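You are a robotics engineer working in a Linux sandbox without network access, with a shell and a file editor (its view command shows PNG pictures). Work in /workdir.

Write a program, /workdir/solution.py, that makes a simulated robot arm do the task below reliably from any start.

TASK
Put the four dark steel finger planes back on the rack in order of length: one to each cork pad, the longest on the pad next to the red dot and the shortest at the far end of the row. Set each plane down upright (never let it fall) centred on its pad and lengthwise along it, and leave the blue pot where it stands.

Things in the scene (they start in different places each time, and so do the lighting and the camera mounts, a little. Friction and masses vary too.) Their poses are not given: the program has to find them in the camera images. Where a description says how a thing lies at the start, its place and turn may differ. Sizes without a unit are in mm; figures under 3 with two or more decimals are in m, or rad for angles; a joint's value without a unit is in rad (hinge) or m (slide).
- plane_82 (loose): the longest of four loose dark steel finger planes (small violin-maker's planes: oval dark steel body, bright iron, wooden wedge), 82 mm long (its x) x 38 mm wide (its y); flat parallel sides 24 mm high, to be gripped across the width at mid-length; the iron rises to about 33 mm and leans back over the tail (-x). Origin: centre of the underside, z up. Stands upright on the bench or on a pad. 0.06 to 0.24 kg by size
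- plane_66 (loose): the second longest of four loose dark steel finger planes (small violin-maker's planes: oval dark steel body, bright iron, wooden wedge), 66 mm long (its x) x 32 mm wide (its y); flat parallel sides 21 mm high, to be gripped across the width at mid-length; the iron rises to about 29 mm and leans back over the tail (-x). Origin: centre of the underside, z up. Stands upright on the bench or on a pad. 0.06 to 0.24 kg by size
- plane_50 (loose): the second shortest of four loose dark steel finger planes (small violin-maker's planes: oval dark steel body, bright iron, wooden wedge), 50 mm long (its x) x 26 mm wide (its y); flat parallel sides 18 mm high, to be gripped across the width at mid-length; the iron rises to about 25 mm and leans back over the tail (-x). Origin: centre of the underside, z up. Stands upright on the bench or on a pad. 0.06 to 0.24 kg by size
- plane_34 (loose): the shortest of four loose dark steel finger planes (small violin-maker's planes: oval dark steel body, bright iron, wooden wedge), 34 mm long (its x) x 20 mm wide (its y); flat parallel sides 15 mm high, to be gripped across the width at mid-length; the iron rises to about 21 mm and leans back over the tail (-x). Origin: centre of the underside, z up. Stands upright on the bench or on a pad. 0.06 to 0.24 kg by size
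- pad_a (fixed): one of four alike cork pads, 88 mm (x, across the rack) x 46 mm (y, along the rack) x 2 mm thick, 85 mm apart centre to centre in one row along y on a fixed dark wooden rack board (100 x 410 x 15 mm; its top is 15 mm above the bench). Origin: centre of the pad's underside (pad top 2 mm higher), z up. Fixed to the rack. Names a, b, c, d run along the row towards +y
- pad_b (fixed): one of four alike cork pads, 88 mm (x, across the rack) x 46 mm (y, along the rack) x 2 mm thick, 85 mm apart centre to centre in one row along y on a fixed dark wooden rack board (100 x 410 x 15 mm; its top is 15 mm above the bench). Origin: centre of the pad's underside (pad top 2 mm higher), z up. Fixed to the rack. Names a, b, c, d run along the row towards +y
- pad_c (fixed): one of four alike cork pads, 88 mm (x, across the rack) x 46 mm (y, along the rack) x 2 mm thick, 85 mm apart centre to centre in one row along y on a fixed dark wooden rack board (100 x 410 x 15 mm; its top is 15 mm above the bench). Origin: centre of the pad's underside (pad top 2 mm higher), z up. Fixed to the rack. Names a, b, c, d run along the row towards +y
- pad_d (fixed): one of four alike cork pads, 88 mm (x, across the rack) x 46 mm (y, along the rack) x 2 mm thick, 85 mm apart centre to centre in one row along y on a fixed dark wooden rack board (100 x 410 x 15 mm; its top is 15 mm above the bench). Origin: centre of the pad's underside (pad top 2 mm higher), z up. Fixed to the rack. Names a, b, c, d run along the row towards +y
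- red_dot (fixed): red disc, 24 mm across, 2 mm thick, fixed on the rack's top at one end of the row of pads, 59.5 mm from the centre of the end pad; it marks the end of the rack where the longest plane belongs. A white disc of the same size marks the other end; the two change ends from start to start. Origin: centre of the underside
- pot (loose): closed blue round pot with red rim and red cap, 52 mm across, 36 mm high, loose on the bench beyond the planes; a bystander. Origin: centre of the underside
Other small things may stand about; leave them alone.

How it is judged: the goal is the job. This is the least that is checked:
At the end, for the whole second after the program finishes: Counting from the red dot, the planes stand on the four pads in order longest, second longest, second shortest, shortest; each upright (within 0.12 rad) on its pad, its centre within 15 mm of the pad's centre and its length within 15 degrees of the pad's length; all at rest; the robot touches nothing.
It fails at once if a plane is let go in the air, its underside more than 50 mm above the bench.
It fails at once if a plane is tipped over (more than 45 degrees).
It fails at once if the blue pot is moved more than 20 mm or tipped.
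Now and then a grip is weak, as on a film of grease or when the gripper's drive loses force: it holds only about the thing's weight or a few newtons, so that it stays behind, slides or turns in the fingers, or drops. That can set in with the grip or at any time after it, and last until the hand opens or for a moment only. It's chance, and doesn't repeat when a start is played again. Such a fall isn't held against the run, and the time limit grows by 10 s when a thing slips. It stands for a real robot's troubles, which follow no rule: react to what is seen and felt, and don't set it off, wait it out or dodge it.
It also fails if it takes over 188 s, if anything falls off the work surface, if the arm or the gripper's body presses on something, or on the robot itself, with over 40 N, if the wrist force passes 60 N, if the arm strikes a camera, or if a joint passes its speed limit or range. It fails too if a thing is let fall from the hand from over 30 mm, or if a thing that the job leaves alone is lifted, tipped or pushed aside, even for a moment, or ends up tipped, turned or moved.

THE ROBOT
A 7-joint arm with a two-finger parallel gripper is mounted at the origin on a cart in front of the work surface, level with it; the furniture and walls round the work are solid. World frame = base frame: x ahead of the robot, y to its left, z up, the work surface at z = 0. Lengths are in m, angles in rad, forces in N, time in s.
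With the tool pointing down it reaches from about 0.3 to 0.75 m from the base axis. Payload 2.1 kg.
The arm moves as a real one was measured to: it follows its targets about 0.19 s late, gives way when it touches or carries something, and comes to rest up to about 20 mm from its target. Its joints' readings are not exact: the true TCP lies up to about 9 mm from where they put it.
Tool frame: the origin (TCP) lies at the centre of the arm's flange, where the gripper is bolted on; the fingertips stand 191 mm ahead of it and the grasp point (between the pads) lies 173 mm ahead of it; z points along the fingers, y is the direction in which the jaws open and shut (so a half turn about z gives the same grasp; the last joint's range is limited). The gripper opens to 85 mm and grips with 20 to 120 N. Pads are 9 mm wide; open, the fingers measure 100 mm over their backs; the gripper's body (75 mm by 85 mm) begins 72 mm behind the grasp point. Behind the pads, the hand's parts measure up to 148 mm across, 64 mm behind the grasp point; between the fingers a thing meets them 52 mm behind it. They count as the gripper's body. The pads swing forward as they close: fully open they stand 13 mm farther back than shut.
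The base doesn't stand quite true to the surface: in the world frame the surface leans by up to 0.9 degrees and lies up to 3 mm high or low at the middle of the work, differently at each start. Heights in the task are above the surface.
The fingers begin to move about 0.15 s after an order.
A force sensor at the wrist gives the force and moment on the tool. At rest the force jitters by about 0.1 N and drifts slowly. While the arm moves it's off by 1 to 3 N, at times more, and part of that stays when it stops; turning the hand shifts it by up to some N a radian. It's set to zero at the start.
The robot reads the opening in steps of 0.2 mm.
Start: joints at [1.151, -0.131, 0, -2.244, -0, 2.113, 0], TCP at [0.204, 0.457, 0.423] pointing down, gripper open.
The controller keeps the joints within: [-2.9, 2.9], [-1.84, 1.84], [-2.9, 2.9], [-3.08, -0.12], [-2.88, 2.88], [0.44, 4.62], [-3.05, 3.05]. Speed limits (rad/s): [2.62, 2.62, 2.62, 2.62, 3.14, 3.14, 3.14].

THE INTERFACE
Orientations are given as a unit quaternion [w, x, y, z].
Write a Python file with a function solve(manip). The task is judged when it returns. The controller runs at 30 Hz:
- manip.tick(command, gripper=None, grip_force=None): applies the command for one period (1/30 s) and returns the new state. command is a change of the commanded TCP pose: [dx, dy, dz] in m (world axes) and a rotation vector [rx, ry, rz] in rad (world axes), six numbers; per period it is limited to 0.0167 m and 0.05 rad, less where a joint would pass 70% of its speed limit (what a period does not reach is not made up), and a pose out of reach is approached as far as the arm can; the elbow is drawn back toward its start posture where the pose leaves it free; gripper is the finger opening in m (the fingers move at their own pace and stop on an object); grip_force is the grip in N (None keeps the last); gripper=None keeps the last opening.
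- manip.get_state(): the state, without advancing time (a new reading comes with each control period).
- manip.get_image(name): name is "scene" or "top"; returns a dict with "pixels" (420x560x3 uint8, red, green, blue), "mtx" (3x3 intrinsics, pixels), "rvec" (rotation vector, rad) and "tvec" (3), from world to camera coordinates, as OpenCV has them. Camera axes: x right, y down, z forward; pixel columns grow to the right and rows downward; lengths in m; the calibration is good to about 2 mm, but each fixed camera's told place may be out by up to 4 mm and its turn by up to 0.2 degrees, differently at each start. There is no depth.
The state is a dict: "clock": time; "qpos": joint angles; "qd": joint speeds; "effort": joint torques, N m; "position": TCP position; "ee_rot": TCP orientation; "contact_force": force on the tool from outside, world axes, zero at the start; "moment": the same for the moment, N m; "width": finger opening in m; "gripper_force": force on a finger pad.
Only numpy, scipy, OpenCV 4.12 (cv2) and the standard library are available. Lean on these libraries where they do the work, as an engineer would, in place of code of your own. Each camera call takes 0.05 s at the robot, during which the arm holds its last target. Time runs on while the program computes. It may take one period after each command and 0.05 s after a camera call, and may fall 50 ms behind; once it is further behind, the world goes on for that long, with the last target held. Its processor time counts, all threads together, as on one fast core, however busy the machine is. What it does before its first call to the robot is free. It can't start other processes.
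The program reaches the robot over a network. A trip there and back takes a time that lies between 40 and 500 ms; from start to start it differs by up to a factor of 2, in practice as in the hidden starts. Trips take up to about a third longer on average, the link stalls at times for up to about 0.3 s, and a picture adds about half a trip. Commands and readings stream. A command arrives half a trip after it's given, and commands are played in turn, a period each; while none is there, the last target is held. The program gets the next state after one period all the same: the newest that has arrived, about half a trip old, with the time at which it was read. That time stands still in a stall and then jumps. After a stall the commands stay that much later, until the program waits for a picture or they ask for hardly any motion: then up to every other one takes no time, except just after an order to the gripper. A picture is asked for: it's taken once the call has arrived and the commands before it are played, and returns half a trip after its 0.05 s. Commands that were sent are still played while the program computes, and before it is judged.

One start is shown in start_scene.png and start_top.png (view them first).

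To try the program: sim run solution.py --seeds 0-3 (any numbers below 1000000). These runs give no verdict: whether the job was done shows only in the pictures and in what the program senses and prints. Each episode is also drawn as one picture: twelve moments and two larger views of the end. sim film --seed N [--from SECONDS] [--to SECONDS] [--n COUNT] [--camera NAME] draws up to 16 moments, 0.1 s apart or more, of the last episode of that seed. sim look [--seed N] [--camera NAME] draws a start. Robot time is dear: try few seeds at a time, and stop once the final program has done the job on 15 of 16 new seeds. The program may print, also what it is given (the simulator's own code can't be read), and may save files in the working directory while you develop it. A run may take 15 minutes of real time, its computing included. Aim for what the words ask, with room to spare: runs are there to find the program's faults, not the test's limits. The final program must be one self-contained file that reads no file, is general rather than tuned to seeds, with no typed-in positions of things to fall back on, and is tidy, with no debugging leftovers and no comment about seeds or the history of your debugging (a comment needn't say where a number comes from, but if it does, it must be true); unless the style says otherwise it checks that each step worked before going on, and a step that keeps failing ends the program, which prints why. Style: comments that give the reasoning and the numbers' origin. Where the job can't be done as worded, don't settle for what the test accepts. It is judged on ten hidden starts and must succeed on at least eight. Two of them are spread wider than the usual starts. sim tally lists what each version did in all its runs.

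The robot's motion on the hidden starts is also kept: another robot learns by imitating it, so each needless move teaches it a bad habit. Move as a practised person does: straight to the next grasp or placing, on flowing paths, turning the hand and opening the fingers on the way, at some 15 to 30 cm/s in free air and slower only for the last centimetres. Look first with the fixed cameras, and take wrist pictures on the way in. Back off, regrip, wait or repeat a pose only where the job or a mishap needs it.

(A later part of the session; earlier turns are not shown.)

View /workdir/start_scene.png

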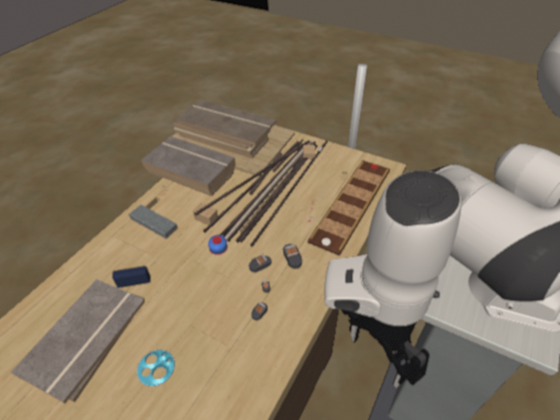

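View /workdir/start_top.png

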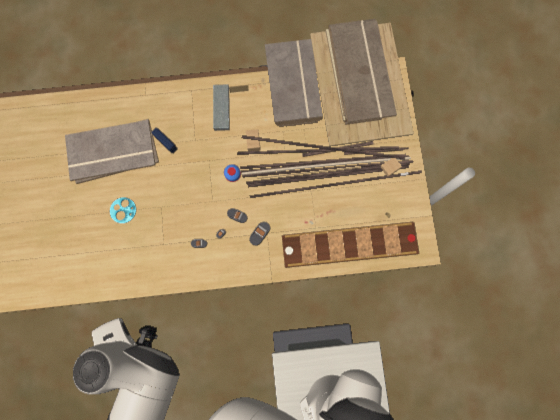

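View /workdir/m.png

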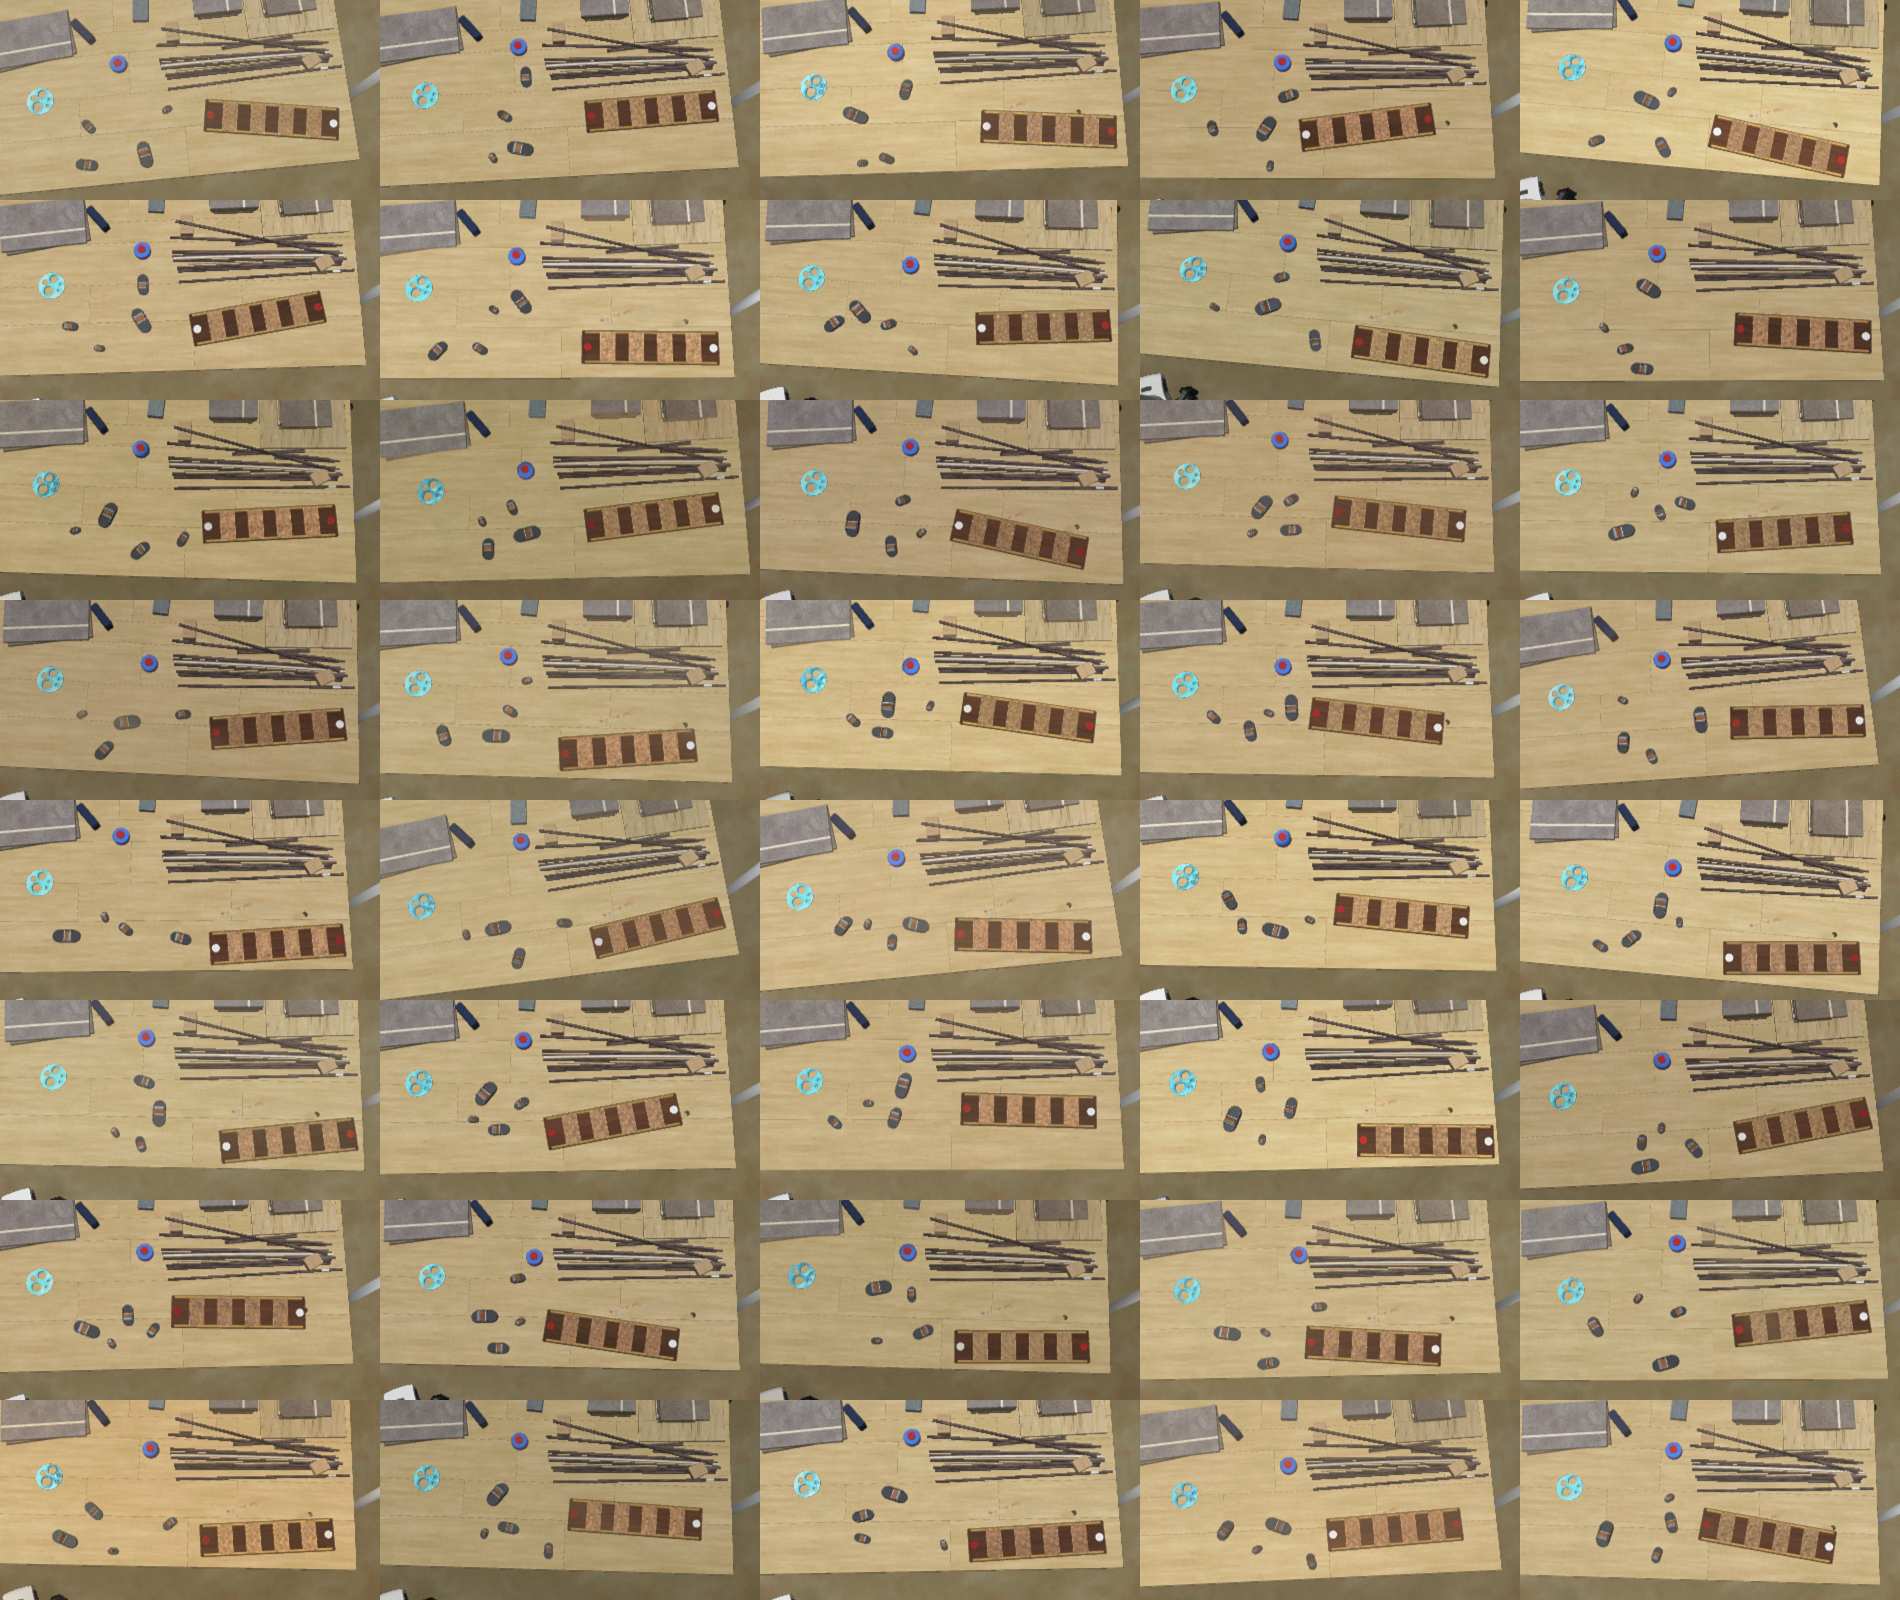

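```bash
cd /workdir; cat > exp1.py <<'E'
import pickle,numpy as np
from scipy.spatial.transform import Rotation as Ro
def solve(m):
    log=[];pics=[]
    s=m.get_state()
    p=np.array([0.204,0.457,0.423]);p=s['position'].copy();p[2]+=.002;yaw=1.151
    def tick(q,y,g=None):
        nonlocal p,yaw,s
        s=m.tick(list(q-p)+[0,0,y-yaw],gripper=g);p=q.copy();yaw=y
        log.append((p.copy(),yaw,s))
    def go(q,y,T,g=None,hold=.8):
        q=np.array(q)+[0,0,.191];p0=p.copy();y0=yaw;n=int(T*30)
        for i in range(1,n+1):
            u=i/n;u=u**3*(10-15*u+6*u*u);tick(p0+(q-p0)*u,y0+(y-y0)*u,g)
        for i in range(int(hold*30)):tick(p,yaw)
    def pic(both=True):
        for n in ('scene','top')[:1+both]:
            im=m.get_image(n);pics.append((n,im,m.get_state(),len(log)))
    def touch():
        f0=s['contact_force'][2]
        for i in range(120):
            tick(p-[0,0,.0006],yaw)
            if s['contact_force'][2]-f0>4:break
        for i in range(20):tick(p,yaw)
    pic()
    go([.41,.33,.04],0,2.0,.05);pic();touch();pic(False)
    go([.41,.33,.04],.8,1.0,.05);pic(False)
    go([.41,.33,.04],1.57,1.0,.05);pic(False)
    go([.41,.33,.07],-.8,2.5,.05,0)
    go([.56,.29,.04],-.8,1.2,.06);pic();touch();pic(False)
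    go([.56,.29,.06],-.8,.6,.04,0)
    go([.50,.06,.06],-.2,1.5,.04);pic()
    go([.47,-.19,.06],-.2,1.5,.02);pic()
    go([.39,-.1,.04],0,1.,.04);touch();pic(False)
    go([.39,-.1,.1],0,.6,.0);pic(False)
    pickle.dump((log,pics),open('/workdir/data/exp1.pkl','wb'))
E
sim run exp1.py --seeds 0
cat > a1.py <<'E'
import pickle,numpy as np,cv2
from scipy.spatial.transform import Rotation as Ro
np.set_printoptions(precision=1,suppress=True,linewidth=200)
log,pics=pickle.load(open('data/exp1.pkl','rb'))
for i,(p,y,s) in enumerate(log):
    if i%4: continue
    R=Ro.from_quat(s['ee_rot'],scalar_first=True).as_matrix()
    tip=s['position']+.191*R[:,2]
    print(i,round(s['clock'],2),(p-[0,0,.191])*1e3,'flange',(s['position']-p)*1e3,'tip',(tip-p+[0,0,.191])*1e3,round(np.degrees(np.arctan2(R[1,0],R[0,0])-y),1),s['contact_force'],round(s['width']*1e3,1))
out=[]
for n,im,s,k in pics:
    R=Ro.from_quat(s['ee_rot'],scalar_first=True).as_matrix()
    tip=s['position']+.191*R[:,2]
    pr=lambda P:cv2.projectPoints(np.array(P),im['rvec'],im['tvec'],im['mtx'],None)[0].reshape(-1,2)
    c=pr([tip+[0,0,.04]])[0].round()
    Z=5;M=np.array([[Z,0,200-Z*c[0]],[0,Z,200-Z*c[1]]])
    o=cv2.warpAffine(im['pixels'][...,::-1],M,(400,400),flags=cv2.INTER_CUBIC)
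    for q in pr([tip+R[:,1]*s['width']/2,tip-R[:,1]*s['width']/2]): cv2.circle(o,tuple(((q-c)*Z+200).round().astype(int)),2,(0,255,0),-1)
    cv2.putText(o,f'{n} {k}',(5,20),0,.6,(0,0,255),2);out.append(o)
while len(out)%4:out.append(0*o)
cv2.imwrite('m.png',np.vstack([np.hstack(out[i:i+4]) for i in range(0,len(out),4)]))
E
python3 a1.py
```

View /workdir/m.png

```text
seed 0: ran (39.08 s)
  peaks (forces smoothed over 0.04 s; joint_speed as a share of its limit): {'wrist_N': 22.24, 'joint_speed': 0.47}
seed 0 drawn, picture: /workdir/pics/film_15_0.png
1 run
0 0.86 [203.8 456.6 231.8] flange [ 0. -0. -2.] tip [-0.3 -0.7 -2. ] -0.0 [-0.  -0.2  0.1] 85.5
4 1.02 [204.8 455.9 230.9] flange [-1.   0.6 -1. ] tip [-1.3 -0.  -1. ] 0.3 [-0.1 -0.2 -0.1] 85.5
8 1.12 [209.3 453.2 226.7] flange [-5.5  3.4  3.1] tip [-5.8  2.7  3.1] 1.8 [-0.1  0.1 -0.1] 85.5
12 1.23 [218.5 447.5 218.1] flange [-14.8   9.   11.7] tip [-15.1   8.4  11.7] 4.7 [-0.1 -0.1 -0.1] 85.5
16 1.42 [233.  438.6 204.6] flange [-29.2  17.9  25.1] tip [-29.5  17.2  25.1] 9.3 [-0.1  0.2 -0.1] 68.3
20 1.53 [252.3 426.8 186.7] flange [-47.4  28.9  42.2] tip [-47.9  27.9  42.2] 15.4 [-0.7  0.6  0.1] 51.2
24 1.65 [275.3 412.7 165.3] flange [-66.8  40.4  60.6] tip [-67.8  38.8  60.6] 21.8 [-0.2  0.9  1. ] 50.0
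28 1.81 [300.4 397.2 141.9] flange [-80.8  49.1  74. ] tip [-82.2  47.7  74. ] 26.3 [-0.5  0.9 -0.2] 50.0
32 1.91 [326.1 381.5 118. ] flange [-95.   58.   87.5] tip [-96.6  56.8  87.5] 31.0 [ 0.8 -0.3  0.7] 50.0
36 2.04 [350.4 366.6  95.4] flange [-99.4  60.9  92.2] tip [-101.2   59.9   92.2] 32.8 [2.3 0.2 0.1] 50.0
40 2.17 [371.7 353.5  75.6] flange [-97.2  59.2  90.7] tip [-98.9  58.3  90.7] 32.4 [ 0.5 -0.5  0.3] 50.0
44 2.36 [388.7 343.1  59.9] flange [-79.4  46.9  74.3] tip [-80.4  45.7  74.3] 27.0 [ 2.5 -1.1 -0.3] 50.0
48 2.49 [400.5 335.8  48.8] flange [-69.2  39.6  64. ] tip [-69.8  37.3  64. ] 24.3 [ 2.6 -2.1 -0.8] 50.0
52 2.58 [407.3 331.7  42.5] flange [-64.2  36.1  58.6] tip [-64.7  33.9  58.6] 22.2 [ 3.3 -2.5  0.5] 50.0
56 2.75 [409.8 330.1  40.2] flange [-43.4  19.5  36.1] tip [-44.   17.7  36.1] 14.4 [ 5.5 -2.2 -1.6] 50.0
60 2.87 [410. 330.  40.] flange [-30.    8.4  21.4] tip [-30.8   6.4  21.4] 9.7 [ 5.2 -5.  -0.1] 50.0
64 2.98 [410. 330.  40.] flange [-18.8   0.8  10. ] tip [-19.8  -1.4  10. ] 6.1 [ 5.4 -5.5 -0.1] 50.0
68 3.15 [410. 330.  40.] flange [-8.9 -3.9  0.5] tip [-9.8 -6.6  0.5] 3.0 [ 5.6 -4.8 -0.8] 50.0
72 3.25 [410. 330.  40.] flange [-5.9 -4.8 -2. ] tip [-6.8 -7.7 -1.9] 2.1 [ 5.4 -5.1 -0. ] 50.0
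76 3.41 [410. 330.  40.] flange [-4.3 -4.8 -2.4] tip [-5.1 -7.8 -2.4] 1.5 [ 4.7 -5.1  0.1] 50.0
80 3.54 [410. 330.  40.] flange [-4.2 -4.3 -2.1] tip [-4.9 -7.  -2.1] 1.4 [ 5.1 -4.8 -0.4] 50.0
84 4.8 [410.  330.   39.4] flange [-4.2 -4.  -1.9] tip [-5.9 -5.5 -1.8] 1.1 [ 5.2 -4.8 -0.2] 50.0
88 4.92 [410. 330.  37.] flange [-4.2 -4.   0.5] tip [-6.  -5.5  0.5] 1.1 [ 5.1 -4.9 -0.2] 50.0
92 5.07 [410.  330.   34.6] flange [-4.2 -4.   3. ] tip [-5.9 -5.5  3. ] 1.1 [ 5.1 -4.9 -0.2] 50.0
96 5.19 [410.  330.   32.2] flange [-4.2 -3.9  5.4] tip [-6.  -5.4  5.4] 1.1 [ 5.1 -5.  -0.1] 50.0
100 5.29 [410.  330.   29.8] flange [-4.2 -3.9  7.6] tip [-6.1 -5.3  7.7] 1.0 [ 5.2 -5.  -0. ] 50.0
104 5.48 [410.  330.   27.4] flange [-4.2 -3.8  8.2] tip [-6.  -4.9  8.2] 1.0 [ 5.1 -5.1  0. ] 50.0
108 5.6 [410. 330.  25.] flange [-4.1 -3.9  8.6] tip [-6.1 -5.   8.6] 1.0 [ 5. -5.  0.] 50.0
112 5.75 [410.  330.   22.6] flange [-4.2 -3.9  8.1] tip [-6.2 -5.   8.2] 1.0 [ 5.4 -5.2  0.2] 50.0
116 5.87 [410.  330.   20.2] flange [-4.2 -3.9  8.3] tip [-6.3 -4.9  8.4] 0.9 [ 5.4 -5.1  0.1] 50.0
120 6.01 [410.  330.   17.8] flange [-4.3 -3.9  8.2] tip [-6.4 -4.9  8.3] 0.9 [ 5.2 -4.6  0.2] 50.0
124 6.14 [410.  330.   15.4] flange [-4.3 -3.9  8.3] tip [-6.5 -4.9  8.3] 0.9 [ 5.  -4.8  0.1] 50.0
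128 6.24 [410. 330.  13.] flange [-4.3 -4.   9.1] tip [-6.5 -4.9  9.1] 0.9 [ 4.9 -4.8 -0.1] 50.0
132 6.41 [410.  330.   10.6] flange [-4.4 -3.9  8.9] tip [-6.7 -4.7  8.9] 0.9 [ 5.2 -4.9  0. ] 50.0
136 6.53 [410.  330.    8.2] flange [-4.5 -4.   9.2] tip [-6.8 -4.7  9.2] 0.8 [ 4.8 -5.3  0.2] 50.0
140 6.68 [410.  330.    5.8] flange [-4.5 -4.1  8.8] tip [-6.9 -4.8  8.8] 0.8 [ 5.8 -4.9  0.1] 50.0
144 6.81 [410.  330.    3.4] flange [-4.6 -4.2  9. ] tip [-7.  -4.8  9. ] 0.8 [ 5.2 -5.2 -0.1] 50.0
148 6.89 [410. 330.   1.] flange [-4.7 -4.2  9.9] tip [-7.1 -4.8  9.9] 0.8 [ 5.3 -5.   0.6] 50.0
152 7.08 [410.  330.   -1.4] flange [-4.8 -4.3  8.9] tip [-7.2 -5.   8.9] 0.8 [ 5.3 -4.9 -0. ] 50.0
156 7.22 [410.  330.   -3.2] flange [-4.8 -4.3  9.4] tip [-7.1 -4.9  9.4] 0.8 [ 2.2 -6.9  7.3] 50.0
160 7.32 [410.  330.   -3.2] flange [-4.8 -4.3  9.3] tip [-7.2 -4.9  9.3] 0.8 [ 2.7 -7.2  7.1] 50.0
164 7.46 [410.  330.   -3.2] flange [-4.8 -4.4  9.3] tip [-7.2 -5.   9.3] 0.9 [ 2.7 -7.   7.8] 50.0
168 7.56 [410.  330.   -3.2] flange [-4.7 -4.5  9.3] tip [-7.2 -5.   9.3] 0.9 [ 2.9 -7.1  8. ] 50.0
172 7.75 [410.  330.   -3.2] flange [-4.7 -4.5  9.3] tip [-7.1 -5.   9.3] 0.9 [ 2.6 -7.1  8.6] 50.0
176 8.41 [410.  330.   -3.2] flange [-4.6 -4.5  9.2] tip [-7.  -5.   9.3] 0.9 [ 2.  -7.7 10.7] 50.0
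180 8.53 [410.  330.   -1.7] flange [-4.6 -4.5  7.7] tip [-7.1 -5.   7.7] -0.7 [ 2.1 -7.5 10.7] 50.0
184 8.66 [410.  330.    3.8] flange [-4.6 -4.5  2.1] tip [-7.1 -5.   2.2] -6.5 [ 2.  -7.6 10.5] 50.0
188 8.82 [410.  330.   13.1] flange [-4.6 -4.5 -7.1] tip [-7.1 -4.9 -7. ] -16.3 [ 2.  -7.6 10.5] 50.0
192 8.93 [410.  330.   23.7] flange [ -4.7  -4.4 -17.7] tip [ -7.1  -4.9 -17.7] -27.5 [ 1.8 -7.7 10.6] 50.0
196 9.03 [410. 330.  33.] flange [ -4.8  -4.  -26.8] tip [ -6.8  -4.9 -26.8] -36.9 [ 2.4 -8.4 10.3] 50.0
200 9.19 [410.  330.   38.5] flange [ -4.6  -3.1 -31.9] tip [ -5.6  -4.8 -31.9] -38.4 [ 5.3 -5.4 -0.1] 50.0
204 9.33 [410. 330.  40.] flange [ -4.7  -1.2 -32.5] tip [ -5.5  -2.4 -32.5] -31.0 [ 5.1 -3.7 -0.9] 50.0
208 9.45 [410. 330.  40.] flange [ -3.3   0.8 -29.5] tip [ -3.4   0.8 -29.5] -22.1 [ 4.2 -2.4  0.4] 50.0
212 9.62 [410. 330.  40.] flange [ -1.3   1.5 -20.7] tip [ -0.6   3.1 -20.7] -10.5 [ 4.6 -1.5  0.5] 50.0
216 9.72 [410. 330.  40.] flange [ -0.6   1.3 -14.5] tip [  0.4   3.4 -14.5] -5.6 [ 2.4 -1.2 -0.5] 50.0
220 9.87 [410. 330.  40.] flange [-0.3  1.5 -9.6] tip [ 0.9  3.7 -9.6] -2.6 [ 2.2 -1.   0.2] 50.0
224 10.0 [410. 330.  40.] flange [-0.4  1.6 -8.9] tip [ 0.9  3.9 -8.8] -1.8 [ 2.3 -0.9 -0.3] 50.0
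228 10.14 [410. 330.  40.] flange [-0.5  1.6 -8.9] tip [ 0.7  3.7 -8.9] -1.5 [ 2.2 -0.7 -0.1] 50.0
232 10.78 [410. 330.  40.] flange [-0.5  1.6 -8.9] tip [ 0.7  3.8 -8.9] -1.7 [ 2.4 -0.8  0. ] 50.0
236 10.91 [410. 330.  40.] flange [-0.4  1.5 -8.9] tip [ 0.8  3.7 -8.9] -5.1 [ 2.5 -0.9  0. ] 50.0
240 11.07 [410. 330.  40.] flange [-0.5  1.6 -8.9] tip [ 0.8  3.8 -8.8] -12.8 [ 2.2 -0.8 -0. ] 50.0
244 11.22 [410. 330.  40.] flange [-0.5  1.6 -8.9] tip [ 0.7  3.8 -8.9] -23.3 [ 2.1 -0.7 -0.4] 50.0
248 11.35 [410. 330.  40.] flange [-0.5  1.6 -8.9] tip [ 0.7  3.8 -8.9] -32.8 [ 1.8 -0.9  0. ] 50.0
252 11.5 [410. 330.  40.] flange [-0.5  1.6 -8.9] tip [ 0.7  3.7 -8.9] -35.9 [ 1.7 -0.7 -1.4] 50.0
256 11.63 [410. 330.  40.] flange [-0.8  1.9 -8.9] tip [ 0.4  3.9 -8.9] -31.5 [ 0.8 -0.9  1.2] 50.0
260 11.74 [410. 330.  40.] flange [-1.1  2.2 -8.8] tip [-0.   4.3 -8.8] -23.9 [ 0.5 -1.6  0.1] 50.0
264 11.9 [410. 330.  40.] flange [-1.   2.  -8.6] tip [-0.   4.2 -8.6] -12.6 [-0.8 -0.3 -0.1] 50.0
268 12.03 [410. 330.  40.] flange [-0.6  1.5 -8.5] tip [ 0.1  3.7 -8.5] -6.0 [-2.2 -0.5 -0.5] 50.0
272 12.12 [410. 330.  40.] flange [-0.5  1.3 -8.5] tip [ 0.2  3.6 -8.5] -3.5 [-1.9 -0.3  0.1] 50.0
276 12.29 [410. 330.  40.] flange [-0.6  1.3 -8.6] tip [ 0.1  3.6 -8.6] -1.9 [-2.7  0.2 -0. ] 50.0
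280 12.42 [410. 330.  40.] flange [-0.6  1.3 -8.5] tip [ 0.1  3.6 -8.5] -1.5 [-3.   0.3 -0.1] 50.0
284 13.09 [410. 330.  40.] flange [-0.2  0.9 -8.6] tip [ 0.5  3.1 -8.6] -1.2 [-2.5  0.2  0.1] 50.0
288 13.19 [410.  330.   40.1] flange [-0.1  0.8 -8.6] tip [ 0.6  3.  -8.6] -0.9 [-2.5  0.2  0.1] 50.0
292 13.37 [410.  330.   40.4] flange [-0.2  0.9 -9. ] tip [ 0.6  3.1 -9. ] 0.7 [-2.7  0.2  0.2] 50.0
296 13.5 [410.  330.   41.2] flange [-0.2  0.8 -9.8] tip [ 0.6  3.  -9.7] 4.1 [-2.6  0.2  0.1] 50.0
300 13.59 [410.  330.   42.4] flange [ -0.1   0.7 -11. ] tip [  0.8   2.8 -11. ] 9.7 [-2.6  0.2 -0. ] 50.0
304 13.76 [410.  330.   44.1] flange [  0.4   0.1 -12.8] tip [  1.5   1.8 -12.8] 17.4 [-2.6  0.1  0.1] 50.0
308 13.89 [410.  330.   46.3] flange [  1.3  -1.1 -15.2] tip [  2.6   0.2 -15.2] 26.3 [-2.7  0.2 -0.1] 50.0
312 14.01 [410.  330.   48.8] flange [  1.8  -1.7 -17.8] tip [  3.2  -0.5 -17.8] 35.3 [-2.5  0.1  0.6] 50.0
316 14.15 [410.  330.   51.7] flange [  1.8  -1.8 -20.4] tip [  3.3  -0.7 -20.4] 42.5 [-1.9  1.3 -0.1] 50.0
320 14.3 [410.  330.   54.6] flange [  1.6  -1.4 -21.9] tip [  3.2  -0.5 -21.9] 47.2 [-0.6  0.8  0.1] 50.0
324 14.43 [410.  330.   57.6] flange [  1.5  -1.3 -22.7] tip [  3.3  -0.5 -22.7] 51.5 [ 0.   0.1 -0.6] 50.0
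328 14.53 [410.  330.   60.5] flange [  1.5  -1.1 -23.3] tip [  3.5  -0.5 -23.3] 55.7 [1.9 0.2 0.3] 50.0
332 14.69 [410.  330.   63.1] flange [  1.4  -1.  -22.3] tip [  3.7  -0.6 -22.3] 54.2 [ 2.8 -1.3 -0.1] 50.0
336 14.82 [410.  330.   65.4] flange [  1.4  -1.  -21.5] tip [  3.8  -0.7 -21.5] 53.1 [ 2.7 -1.7  0.1] 50.0
340 14.97 [410.  330.   67.2] flange [  1.4  -1.1 -20.1] tip [  4.   -0.9 -20.1] 49.2 [ 4.  -3.2  0.5] 50.0
344 15.1 [410.  330.   68.6] flange [  1.3  -1.1 -18.5] tip [  4.   -1.1 -18.5] 43.9 [ 4.7 -3.4  0.6] 50.0
348 15.16 [410.  330.   69.4] flange [  1.3  -1.2 -18.2] tip [  4.1  -1.2 -18.2] 42.9 [ 4.3 -4.3 -0.3] 50.0
352 15.34 [410.  330.   69.9] flange [  1.1  -1.2 -15.4] tip [  4.   -1.4 -15.4] 30.7 [ 4.7 -6.9 -0.9] 50.0
356 15.48 [410. 330.  70.] flange [  1.   -1.2 -13.6] tip [  3.9  -1.6 -13.6] 22.5 [ 4.9 -7.7  0.5] 50.0
360 15.63 [410.2 329.9  70. ] flange [  0.7  -1.3 -12.1] tip [  3.5  -1.7 -12.1] 15.8 [ 5.5 -8.6 -0.1] 50.0
364 15.75 [415.3 328.6  68.9] flange [ -4.4   0.  -10.4] tip [ -1.5  -0.4 -10.4] 12.3 [ 5.7 -9.1 -0.2] 50.0
368 15.86 [430.2 324.6  66. ] flange [-19.4   4.   -7.1] tip [-16.5   3.6  -7. ] 10.4 [ 4.9 -8.9 -0.3] 50.0
372 15.97 [454.8 318.1  61. ] flange [-43.9  10.5  -2. ] tip [-41.1  10.1  -2. ] 9.5 [ 4.9 -8.8 -0.3] 50.0
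376 16.14 [485. 310.  55.] flange [-74.1  18.6   4. ] tip [-71.3  18.2   4.1] 9.0 [ 4.9 -9.  -0.1] 59.8
380 16.26 [515.2 301.9  49. ] flange [-103.5   26.4   10.6] tip [-100.5   26.1   10.7] 8.9 [ 4.4 -9.  -0.4] 59.9
384 16.4 [539.8 295.4  44. ] flange [-120.1   29.1   18.1] tip [-116.6   29.2   18.1] 8.1 [ 2.6 -9.7  0.6] 59.9
388 16.57 [554.7 291.4  41.1] flange [-110.3   24.    21.4] tip [-105.8   24.1   21.4] 7.1 [ 3.4 -9.   0.6] 59.9
392 16.65 [559.8 290.1  40. ] flange [-97.8  19.4  20.2] tip [-93.1  19.5  20.2] 7.0 [ 4.3 -9.6  0.7] 59.9
396 16.82 [560. 290.  40.] flange [-59.9   7.4  12.4] tip [-55.    6.7  12.5] 6.8 [ 5.3 -9.1  1.1] 59.9
400 16.94 [560. 290.  40.] flange [-34.7   0.    5.7] tip [-29.9  -1.6   5.7] 6.7 [  5.5 -10.4  -0.5] 59.9
404 17.09 [560. 290.  40.] flange [-14.5  -4.8  -1. ] tip [-9.6 -7.6 -0.9] 6.6 [  5.8 -10.1   0.6] 59.9
408 17.23 [560. 290.  40.] flange [-6.8 -4.9 -4.3] tip [-2.1 -8.1 -4.2] 6.6 [ 5.3 -9.9 -0.3] 59.9
412 17.33 [560. 290.  40.] flange [-5.6 -3.2 -5.1] tip [-1.1 -6.  -5. ] 6.7 [ 4.9 -9.5 -0.3] 59.9
416 17.5 [560. 290.  40.] flange [-5.9 -0.9 -4.7] tip [-1.8 -3.2 -4.6] 6.8 [ 4.6 -9.5  0. ] 59.9
420 18.68 [560.  290.   38.8] flange [-5.5 -0.9 -3.7] tip [-2.3 -1.4 -3.6] 6.7 [ 4.7 -9.5  0.1] 59.9
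424 18.81 [560.  290.   36.4] flange [-5.5 -1.  -1.2] tip [-2.3 -1.5 -1.2] 6.7 [ 4.9 -9.6  0.2] 59.9
428 18.95 [560. 290.  34.] flange [-5.5 -0.9  1.1] tip [-2.3 -1.4  1.2] 6.7 [ 4.8 -9.6 -0. ] 59.9
432 19.08 [560.  290.   31.6] flange [-5.5 -0.9  3.5] tip [-2.4 -1.3  3.6] 6.7 [ 4.7 -9.6 -0. ] 59.9
436 19.23 [560.  290.   29.2] flange [-5.6 -0.9  5.5] tip [-2.7 -1.2  5.5] 6.7 [ 4.7 -9.4  0.5] 59.9
440 19.36 [560.  290.   26.8] flange [-5.8 -1.   6.5] tip [-3.4 -1.2  6.5] 6.7 [ 4.4 -9.8 -0.7] 59.9
444 19.47 [560.  290.   24.4] flange [-6.1 -1.2  7.1] tip [-4.3 -1.4  7.1] 6.7 [ 4.4 -9.5  0. ] 59.9
448 19.62 [560. 290.  22.] flange [-6.6 -1.5  6.5] tip [-5.7 -1.9  6.5] 6.6 [ 4.9 -9.   0. ] 59.9
452 19.7 [560.  290.   19.6] flange [-6.7 -1.6  7.6] tip [-6.3 -2.   7.6] 6.7 [ 4.8 -9.6 -0.2] 59.9
456 19.89 [560.  290.   17.2] flange [-6.9 -1.7  6.9] tip [-7.2 -2.5  6.9] 6.7 [ 4.4 -9.5  0. ] 59.9
460 20.02 [560.  290.   14.8] flange [-6.9 -1.8  7.2] tip [-7.8 -2.7  7.2] 6.8 [ 4.7 -9.2 -0.2] 59.9
464 20.12 [560.  290.   12.4] flange [-6.9 -1.9  7.9] tip [-8.2 -3.1  7.9] 6.8 [ 4.8 -9.6  0.2] 59.9
468 20.28 [560. 290.  10.] flange [-6.9 -2.1  7.7] tip [-8.8 -3.5  7.7] 6.9 [ 4.7 -9.7  0.2] 59.9
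472 20.41 [560.  290.    7.6] flange [-6.9 -2.1  8. ] tip [-9.1 -3.6  8. ] 6.9 [ 4.7 -9.2  0.1] 59.9
476 20.54 [560.  290.    5.2] flange [-6.8 -2.2  8. ] tip [-9.  -3.8  8. ] 7.0 [ 4.8 -9.5  0.3] 59.9
480 20.69 [560.  290.    2.8] flange [-6.8 -2.2  7.7] tip [-9.1 -3.8  7.7] 7.0 [ 5.2 -9.4 -0.1] 59.9
484 20.79 [560.  290.    0.4] flange [-6.8 -2.2  8.3] tip [-9.  -3.8  8.3] 7.1 [ 4.6 -9.6  0. ] 59.9
488 20.93 [560. 290.  -2.] flange [-6.8 -2.2  8.4] tip [-9.  -3.8  8.4] 7.1 [ 4.4 -9.5 -0.4] 59.9
492 21.07 [560.  290.   -3.2] flange [-6.7 -2.2  8.4] tip [-8.8 -3.7  8.5] 7.2 [  1.8 -11.    4.6] 59.9
496 21.2 [560.  290.   -3.2] flange [-6.6 -2.2  8.4] tip [-8.8 -3.8  8.4] 7.2 [  1.8 -10.9   6.1] 59.9
500 21.36 [560.  290.   -3.2] flange [-6.6 -2.3  8.4] tip [-8.8 -3.8  8.4] 7.2 [  1.9 -10.9   6.6] 59.9
504 21.48 [560.  290.   -3.2] flange [-6.6 -2.4  8.3] tip [-8.9 -3.9  8.3] 7.2 [  1.9 -10.8   7. ] 59.9
508 21.61 [560.  290.   -3.2] flange [-6.5 -2.4  8.3] tip [-8.8 -3.9  8.3] 7.3 [  1.9 -10.7   7.2] 59.9
512 22.15 [560.  290.   -2.5] flange [-6.5 -2.5  7.6] tip [-8.8 -3.9  7.6] 7.4 [  1.7 -10.7   7.7] 59.9
516 22.47 [560.  290.   10.1] flange [-6.4 -2.5 -5. ] tip [-8.8 -3.9 -5. ] 7.4 [  1.7 -10.9   7.7] 59.9
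520 22.58 [560.  290.   34.9] flange [ -6.4  -2.5 -29.8] tip [ -8.7  -3.9 -29.8] 7.4 [  1.9 -10.8   7.8] 59.9
524 22.73 [560.  290.   55.2] flange [ -6.3  -2.4 -50. ] tip [ -8.5  -3.7 -50. ] 7.4 [ 1.7 -7.6 10.6] 58.6
528 22.86 [560. 290.  60.] flange [ -4.3   1.1 -51.5] tip [ -4.2   1.4 -51.5] 7.6 [ 5.1 -8.6 -0. ] 40.5
532 23.0 [559.6 288.6  60. ] flange [ -1.9   2.6 -47.8] tip [ -0.8   3.2 -47.8] 7.4 [ 3.8 -9.5 -1.4] 40.0
536 23.13 [557.5 280.3  60. ] flange [  2.7  11.2 -33.6] tip [  4.1  12.1 -33.6] 6.2 [ 5.1 -8.9 -0.1] 40.0
540 23.27 [552.7 262.   60. ] flange [  8.5  29.8 -15.7] tip [ 10.6  31.3 -15.7] 3.4 [ 4.3 -9.5  0.9] 40.0
544 23.38 [545.4 233.9  60. ] flange [16.  57.8 -7.5] tip [18.5 59.6 -7.5] -0.7 [ 4.8 -9.   0.8] 40.0
548 23.53 [536.2 198.8  60. ] flange [25.5 91.3 -6.4] tip [28.1 92.5 -6.3] -6.0 [ 5.  -8.2 -0.3] 40.0
552 23.68 [526.3 160.7  60. ] flange [ 35.1 121.8  -9.6] tip [ 36.3 121.7  -9.6] -10.7 [ 3.  -7.9 -0.1] 40.0
556 23.75 [516.8 124.4  60. ] flange [ 43.6 149.3 -11.4] tip [ 43.3 148.4 -11.4] -14.8 [ 4.4 -7.3  0.2] 40.0
560 23.91 [508.9  94.2  60. ] flange [ 47.9 148.4 -12.9] tip [ 45.5 146.6 -12.9] -15.0 [ 6.1 -8.5 -0.3] 40.0
564 24.06 [503.5  73.3  60. ] flange [ 46.8 127.7 -12.5] tip [ 43.7 126.1 -12.4] -12.6 [ 4.7 -6.7 -1.4] 40.0
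568 24.06 [500.7  62.7  60. ] flange [ 49.6 138.3 -12.5] tip [ 46.5 136.8 -12.4] -14.2 [ 4.7 -6.7 -1.4] 40.0
572 24.31 [500.  60.  60.] flange [ 32.1  67.3 -10.9] tip [ 28.2  66.5 -10.9] -4.7 [ 6.2 -8.  -0. ] 40.0
576 24.45 [500.  60.  60.] flange [21.7 37.6 -9.7] tip [17.7 37.2 -9.6] -0.9 [ 4.  -9.   0.1] 40.0
580 24.61 [500.  60.  60.] flange [15.1 29.7 -8. ] tip [11.4 29.6 -8. ] 1.2 [ 6.1 -5.5  0.6] 40.0
584 24.71 [500.  60.  60.] flange [11.8 24.7 -8.1] tip [ 8.1 24.7 -8.1] 3.1 [ 4.6 -5.4 -0.3] 40.0
588 24.83 [500.  60.  60.] flange [ 8.3 13.3 -8.7] tip [ 4.6 13.4 -8.6] 4.9 [ 5.4 -5.4 -0.9] 40.0
592 25.01 [500.  60.  60.] flange [ 5.9  2.8 -8.5] tip [ 2.1  2.9 -8.5] 5.9 [ 5.  -6.6 -0.2] 40.0
596 25.13 [500.  60.  60.] flange [ 5.3  2.1 -8.1] tip [ 1.6  2.3 -8.1] 6.1 [ 5.4 -5.6 -0.3] 40.0
600 26.48 [499.9  59.3  60. ] flange [ 5.3  2.8 -7.9] tip [ 1.7  3.  -7.9] 6.1 [ 5.3 -5.7 -0.1] 40.0
604 26.61 [499.1  52.6  60. ] flange [ 6.1  9.5 -8. ] tip [ 2.4  9.7 -7.9] 6.2 [ 5.5 -5.7 -0.1] 40.0
608 26.74 [497.1  35.6  60. ] flange [ 8.1 26.6 -8. ] tip [ 4.5 26.7 -7.9] 6.1 [ 5.3 -5.5 -0.1] 40.0
612 26.9 [493.7   7.5  60. ] flange [11.5 54.6 -8. ] tip [ 7.8 54.7 -8. ] 6.2 [ 5.2 -5.7 -0.2] 31.6
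616 26.92 [489.3 -29.1  60. ] flange [15.9 91.2 -8. ] tip [12.2 91.4 -7.9] 6.2 [ 5.4 -5.4 -0.2] 29.1
620 27.17 [484.4 -70.2  60. ] flange [ 19.6 122.1  -8.6] tip [ 15.9 122.3  -8.6] 6.4 [ 5.  -4.9  0. ] 19.9
624 27.29 [ 479.5 -110.6   60. ] flange [ 23.4 149.1  -8.7] tip [ 19.7 149.2  -8.7] 6.3 [ 5.6 -6.1 -1. ] 19.9
628 27.43 [ 475.3 -145.5   60. ] flange [ 26.7 175.1  -8.4] tip [ 23.  175.2  -8.3] 6.3 [ 5.2 -4.4  0. ] 19.9
632 27.52 [ 472.3 -170.9   60. ] flange [ 28.5 189.8  -8.5] tip [ 24.8 189.7  -8.4] 6.5 [ 6.3 -3.1  0.2] 19.9
636 27.64 [ 470.6 -185.2   60. ] flange [ 27.8 177.7  -8.6] tip [ 24.  177.2  -8.6] 6.6 [ 4.8 -3.5  1. ] 19.9
640 27.83 [ 470.  -189.8   60. ] flange [ 21.3 118.6  -8.1] tip [ 17.4 117.2  -8.1] 6.6 [ 5.4 -4.7  0.5] 19.9
644 27.93 [ 470. -190.   60.] flange [15.5 85.6 -7.8] tip [11.6 83.8 -7.7] 6.5 [ 4.8 -7.8 -0.7] 19.9
648 28.1 [ 470. -190.   60.] flange [ 4.1 41.3 -7.2] tip [ 0.3 39.4 -7.1] 6.5 [ 5.8 -6.5 -0.1] 19.9
652 28.21 [ 470. -190.   60.] flange [-1.1 21.7 -5.8] tip [-4.3 19.9 -5.8] 6.5 [ 4.3 -5.3  0.1] 19.9
656 28.37 [ 470. -190.   60.] flange [-4.5  6.  -3.6] tip [-6.6  4.1 -3.6] 6.6 [ 4.9 -5.8  0.3] 19.9
660 28.42 [ 470. -190.   60.] flange [-4.9  3.9 -3.3] tip [-6.9  1.9 -3.2] 6.6 [ 4.5 -6.   0.5] 19.9
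664 28.42 [ 470. -190.   60.] flange [-4.9  3.9 -3.3] tip [-6.9  1.9 -3.2] 6.6 [ 4.5 -6.   0.5] 19.9
668 29.95 [ 469.8 -189.8   59.9] flange [-4.4  3.3 -3.2] tip [-5.8  2.4 -3.2] 6.7 [ 5.3 -5.5 -0.2] 19.9
672 30.12 [ 465.4 -184.8   58.8] flange [ 0.1 -1.6 -2.1] tip [-1.4 -2.5 -2.1] 6.1 [ 5.3 -5.3 -0.1] 19.9
676 30.15 [ 453.2 -171.1   55.8] flange [ 12.2 -15.3   1. ] tip [ 10.8 -16.2   1. ] 4.3 [ 5.2 -5.6 -0. ] 19.9
680 30.38 [ 435.  -150.6   51.2] flange [ 30.4 -35.8   5.5] tip [ 29.  -36.7   5.5] 1.7 [ 5.4 -5.4 -0.2] 20.5
684 30.49 [ 415.4 -128.6   46.3] flange [ 50.1 -57.6  10.4] tip [ 48.7 -58.4  10.4] -1.1 [ 5.4 -5.3  0.1] 37.1
688 30.63 [ 399.7 -111.    42.4] flange [ 66.  -74.7  14.2] tip [ 64.6 -75.4  14.3] -3.2 [ 4.9 -6.  -0.2] 40.0
692 30.72 [ 391.5 -101.7   40.4] flange [ 74.3 -82.6  15.9] tip [ 72.8 -83.2  16. ] -4.2 [ 4.9 -5.8  0.2] 40.0
696 30.92 [ 390. -100.   40.] flange [ 68.1 -69.8   7.2] tip [ 64.7 -68.8   7.2] -2.4 [ 6.4 -6.5 -0.2] 40.0
700 31.05 [ 390. -100.   40.] flange [ 53.1 -50.9  -1.2] tip [ 48.7 -49.   -1.2] 0.0 [ 5.7 -5.1 -0.8] 40.0
704 31.16 [ 390. -100.   40.] flange [ 38.  -33.7  -6.1] tip [ 33.  -31.5  -6. ] 2.1 [ 4.9 -4.2 -0.8] 40.0
708 31.27 [ 390. -100.   40.] flange [ 22.7 -16.8  -8.8] tip [ 17.6 -14.5  -8.7] 4.0 [ 4.6 -2.6 -1.4] 40.0
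712 31.43 [ 390. -100.   40.] flange [ 8.8 -3.4 -9. ] tip [ 4.  -1.1 -8.9] 5.5 [ 4.3 -4.5  0.3] 40.0
716 31.59 [ 390. -100.   40.] flange [ 4.  -1.  -7.3] tip [-0.   1.1 -7.3] 5.9 [ 4.8 -4.1 -0. ] 40.0
720 31.71 [ 390. -100.   40.] flange [ 3.8 -1.  -6.6] tip [ 0.   1.1 -6.5] 6.0 [ 5.  -4.2 -0.1] 40.0
724 31.82 [ 390.  -100.    37.6] flange [ 3.8 -1.  -4.1] tip [ 0.1  1.  -4.1] 6.0 [ 5.2 -4.4  0. ] 40.0
728 31.82 [ 390.  -100.    35.2] flange [ 3.8 -1.  -1.7] tip [ 0.1  1.  -1.7] 6.0 [ 5.2 -4.4  0. ] 40.0
732 32.12 [ 390.  -100.    32.8] flange [ 3.8 -1.   0.7] tip [0.2 1.1 0.8] 6.0 [ 5.1 -4.2  0.1] 40.0
736 32.24 [ 390.  -100.    30.4] flange [ 3.8 -1.   3.1] tip [0.2 1.1 3.1] 6.0 [ 5.2 -4.2 -0.2] 40.0
740 32.38 [ 390. -100.   28.] flange [ 3.8 -1.   5.5] tip [0.3 1.1 5.5] 6.0 [ 5.2 -4.3 -0.2] 40.0
744 32.49 [ 390.  -100.    25.6] flange [ 3.3 -0.9  7.5] tip [0.1 1.  7.6] 6.0 [ 5.3 -3.9  0. ] 40.0
748 32.65 [ 390.  -100.    23.2] flange [ 2.2 -0.6  9.1] tip [-0.6  1.2  9.1] 6.0 [ 5.2 -4.7  0.1] 40.0
752 32.79 [ 390.  -100.    20.8] flange [ 1.2 -0.3 10.7] tip [-1.3  1.4 10.7] 6.0 [ 4.8 -4.5  0.6] 40.0
756 32.92 [ 390.  -100.    18.4] flange [ 0.5 -0.1 12.1] tip [-1.6  1.6 12.1] 6.1 [ 5.  -4.4  0.1] 40.0
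760 33.06 [ 390. -100.   16.] flange [ 0.2  0.1 12.4] tip [-1.8  1.7 12.4] 6.1 [ 4.9 -4.2  0.2] 40.0
764 33.18 [ 390.  -100.    13.6] flange [ 0.1  0.3 12.5] tip [-1.9  1.7 12.5] 6.1 [ 5.6 -4.   0.6] 40.0
768 33.33 [ 390.  -100.    11.2] flange [ 0.1  0.4 12.2] tip [-2.   1.7 12.2] 6.1 [ 5.5 -4.3  0.2] 40.0
772 33.45 [ 390.  -100.     8.8] flange [ 0.   0.5 12.2] tip [-2.1  1.8 12.2] 6.1 [ 4.9 -3.9  0.2] 40.0
776 33.54 [ 390.  -100.     6.4] flange [-0.1  0.6 12.9] tip [-2.2  1.8 12.9] 6.1 [ 4.8 -4.4  0.3] 40.0
780 33.72 [ 390. -100.    4.] flange [-0.2  0.7 12.2] tip [-2.3  1.9 12.2] 6.2 [ 5.2 -4.1  0. ] 40.0
784 33.82 [ 390.  -100.     1.6] flange [-0.3  0.8 12.8] tip [-2.4  1.9 12.8] 6.2 [ 5.8 -4.4  0.5] 40.0
788 33.97 [ 390.  -100.    -0.8] flange [-0.4  0.9 12.5] tip [-2.5  2.  12.5] 6.2 [ 4.8 -4.4  0.4] 40.0
792 34.12 [ 390.  -100.    -3.2] flange [-0.6  1.1 12.2] tip [-2.7  2.  12.2] 6.2 [ 5.1 -4.3  0.3] 40.0
796 34.25 [ 390.  -100.    -5.6] flange [-0.7  1.2 12.2] tip [-2.9  2.1 12.2] 6.2 [ 4.9 -4.7  0.2] 40.0
800 34.38 [ 390. -100.   -8.] flange [-0.9  1.3 12.2] tip [-3.1  2.1 12.2] 6.2 [ 4.9 -4.5  0.3] 40.0
804 34.39 [ 390.  -100.   -10.4] flange [-0.9  1.3 14.4] tip [-3.1  2.1 14.4] 6.2 [ 4.8 -4.6 -0. ] 40.0
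808 34.64 [ 390. -100.  -11.] flange [-1.   1.3 14.1] tip [-3.   2.  14.1] 6.2 [ 0.9 -3.6  9.8] 40.0
812 34.79 [ 390. -100.  -11.] flange [-1.   1.3 14.1] tip [-3.1  2.1 14.1] 6.2 [ 1.1 -3.3 10.1] 40.0
816 34.92 [ 390. -100.  -11.] flange [-1.1  1.3 14. ] tip [-3.1  2.1 14. ] 6.2 [ 0.3 -3.1 12.6] 40.0
820 35.04 [ 390. -100.  -11.] flange [-1.2  1.3 14. ] tip [-3.   2.1 14. ] 6.2 [-0.8 -2.6 16.2] 40.0
824 35.16 [ 390. -100.  -11.] flange [-1.3  1.4 13.9] tip [-3.1  2.1 13.9] 6.2 [-1.4 -2.7 18. ] 40.0
828 35.87 [ 390.  -100.    -7.1] flange [-1.3  1.3 10. ] tip [-3.1  2.1 10. ] 6.2 [-1.5 -2.6 18. ] 40.0
832 35.98 [ 390.  -100.    22.1] flange [ -1.3   1.3 -19.2] tip [ -3.    2.1 -19.2] 6.2 [-1.5 -2.6 18.1] 40.0
836 36.12 [ 390.  -100.    66.9] flange [ -1.3   1.4 -64. ] tip [ -3.1   2.1 -63.9] 6.2 [-1.4 -2.7 18. ] 40.0
840 36.26 [ 390.  -100.    96.1] flange [ -1.    0.5 -92.1] tip [ -2.1   1.  -92.1] 6.2 [ 4.1 -6.   4.8] 31.7
844 36.34 [ 390. -100.  100.] flange [ -0.6  -1.5 -95.1] tip [ -0.9  -1.3 -95.1] 6.1 [ 5.  -5.5  0.1] 19.0
848 36.48 [ 390. -100.  100.] flange [  0.4  -0.6 -88.3] tip [ -0.9   0.1 -88.3] 6.2 [ 5.1 -4.1 -2.5] 0.5
852 36.65 [ 390. -100.  100.] flange [  6.8  -0.4 -47. ] tip [  4.8   1.5 -47. ] 6.4 [ 5.4 -5.1 -1.1] 0.0
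856 36.8 [ 390. -100.  100.] flange [  7.1  -0.1 -10.9] tip [  9.    1.5 -10.9] 6.5 [ 5.  -4.1  1.6] 0.0
860 36.92 [ 390. -100.  100.] flange [ 5.6  0.3 -0.2] tip [ 9.2  1.8 -0.2] 6.5 [ 5.5 -3.8  1.2] 0.0
864 37.03 [ 390. -100.  100.] flange [ 4.   0.8 -0.7] tip [ 7.1  2.3 -0.7] 6.5 [ 5.4 -4.8 -0.1] 0.0
```

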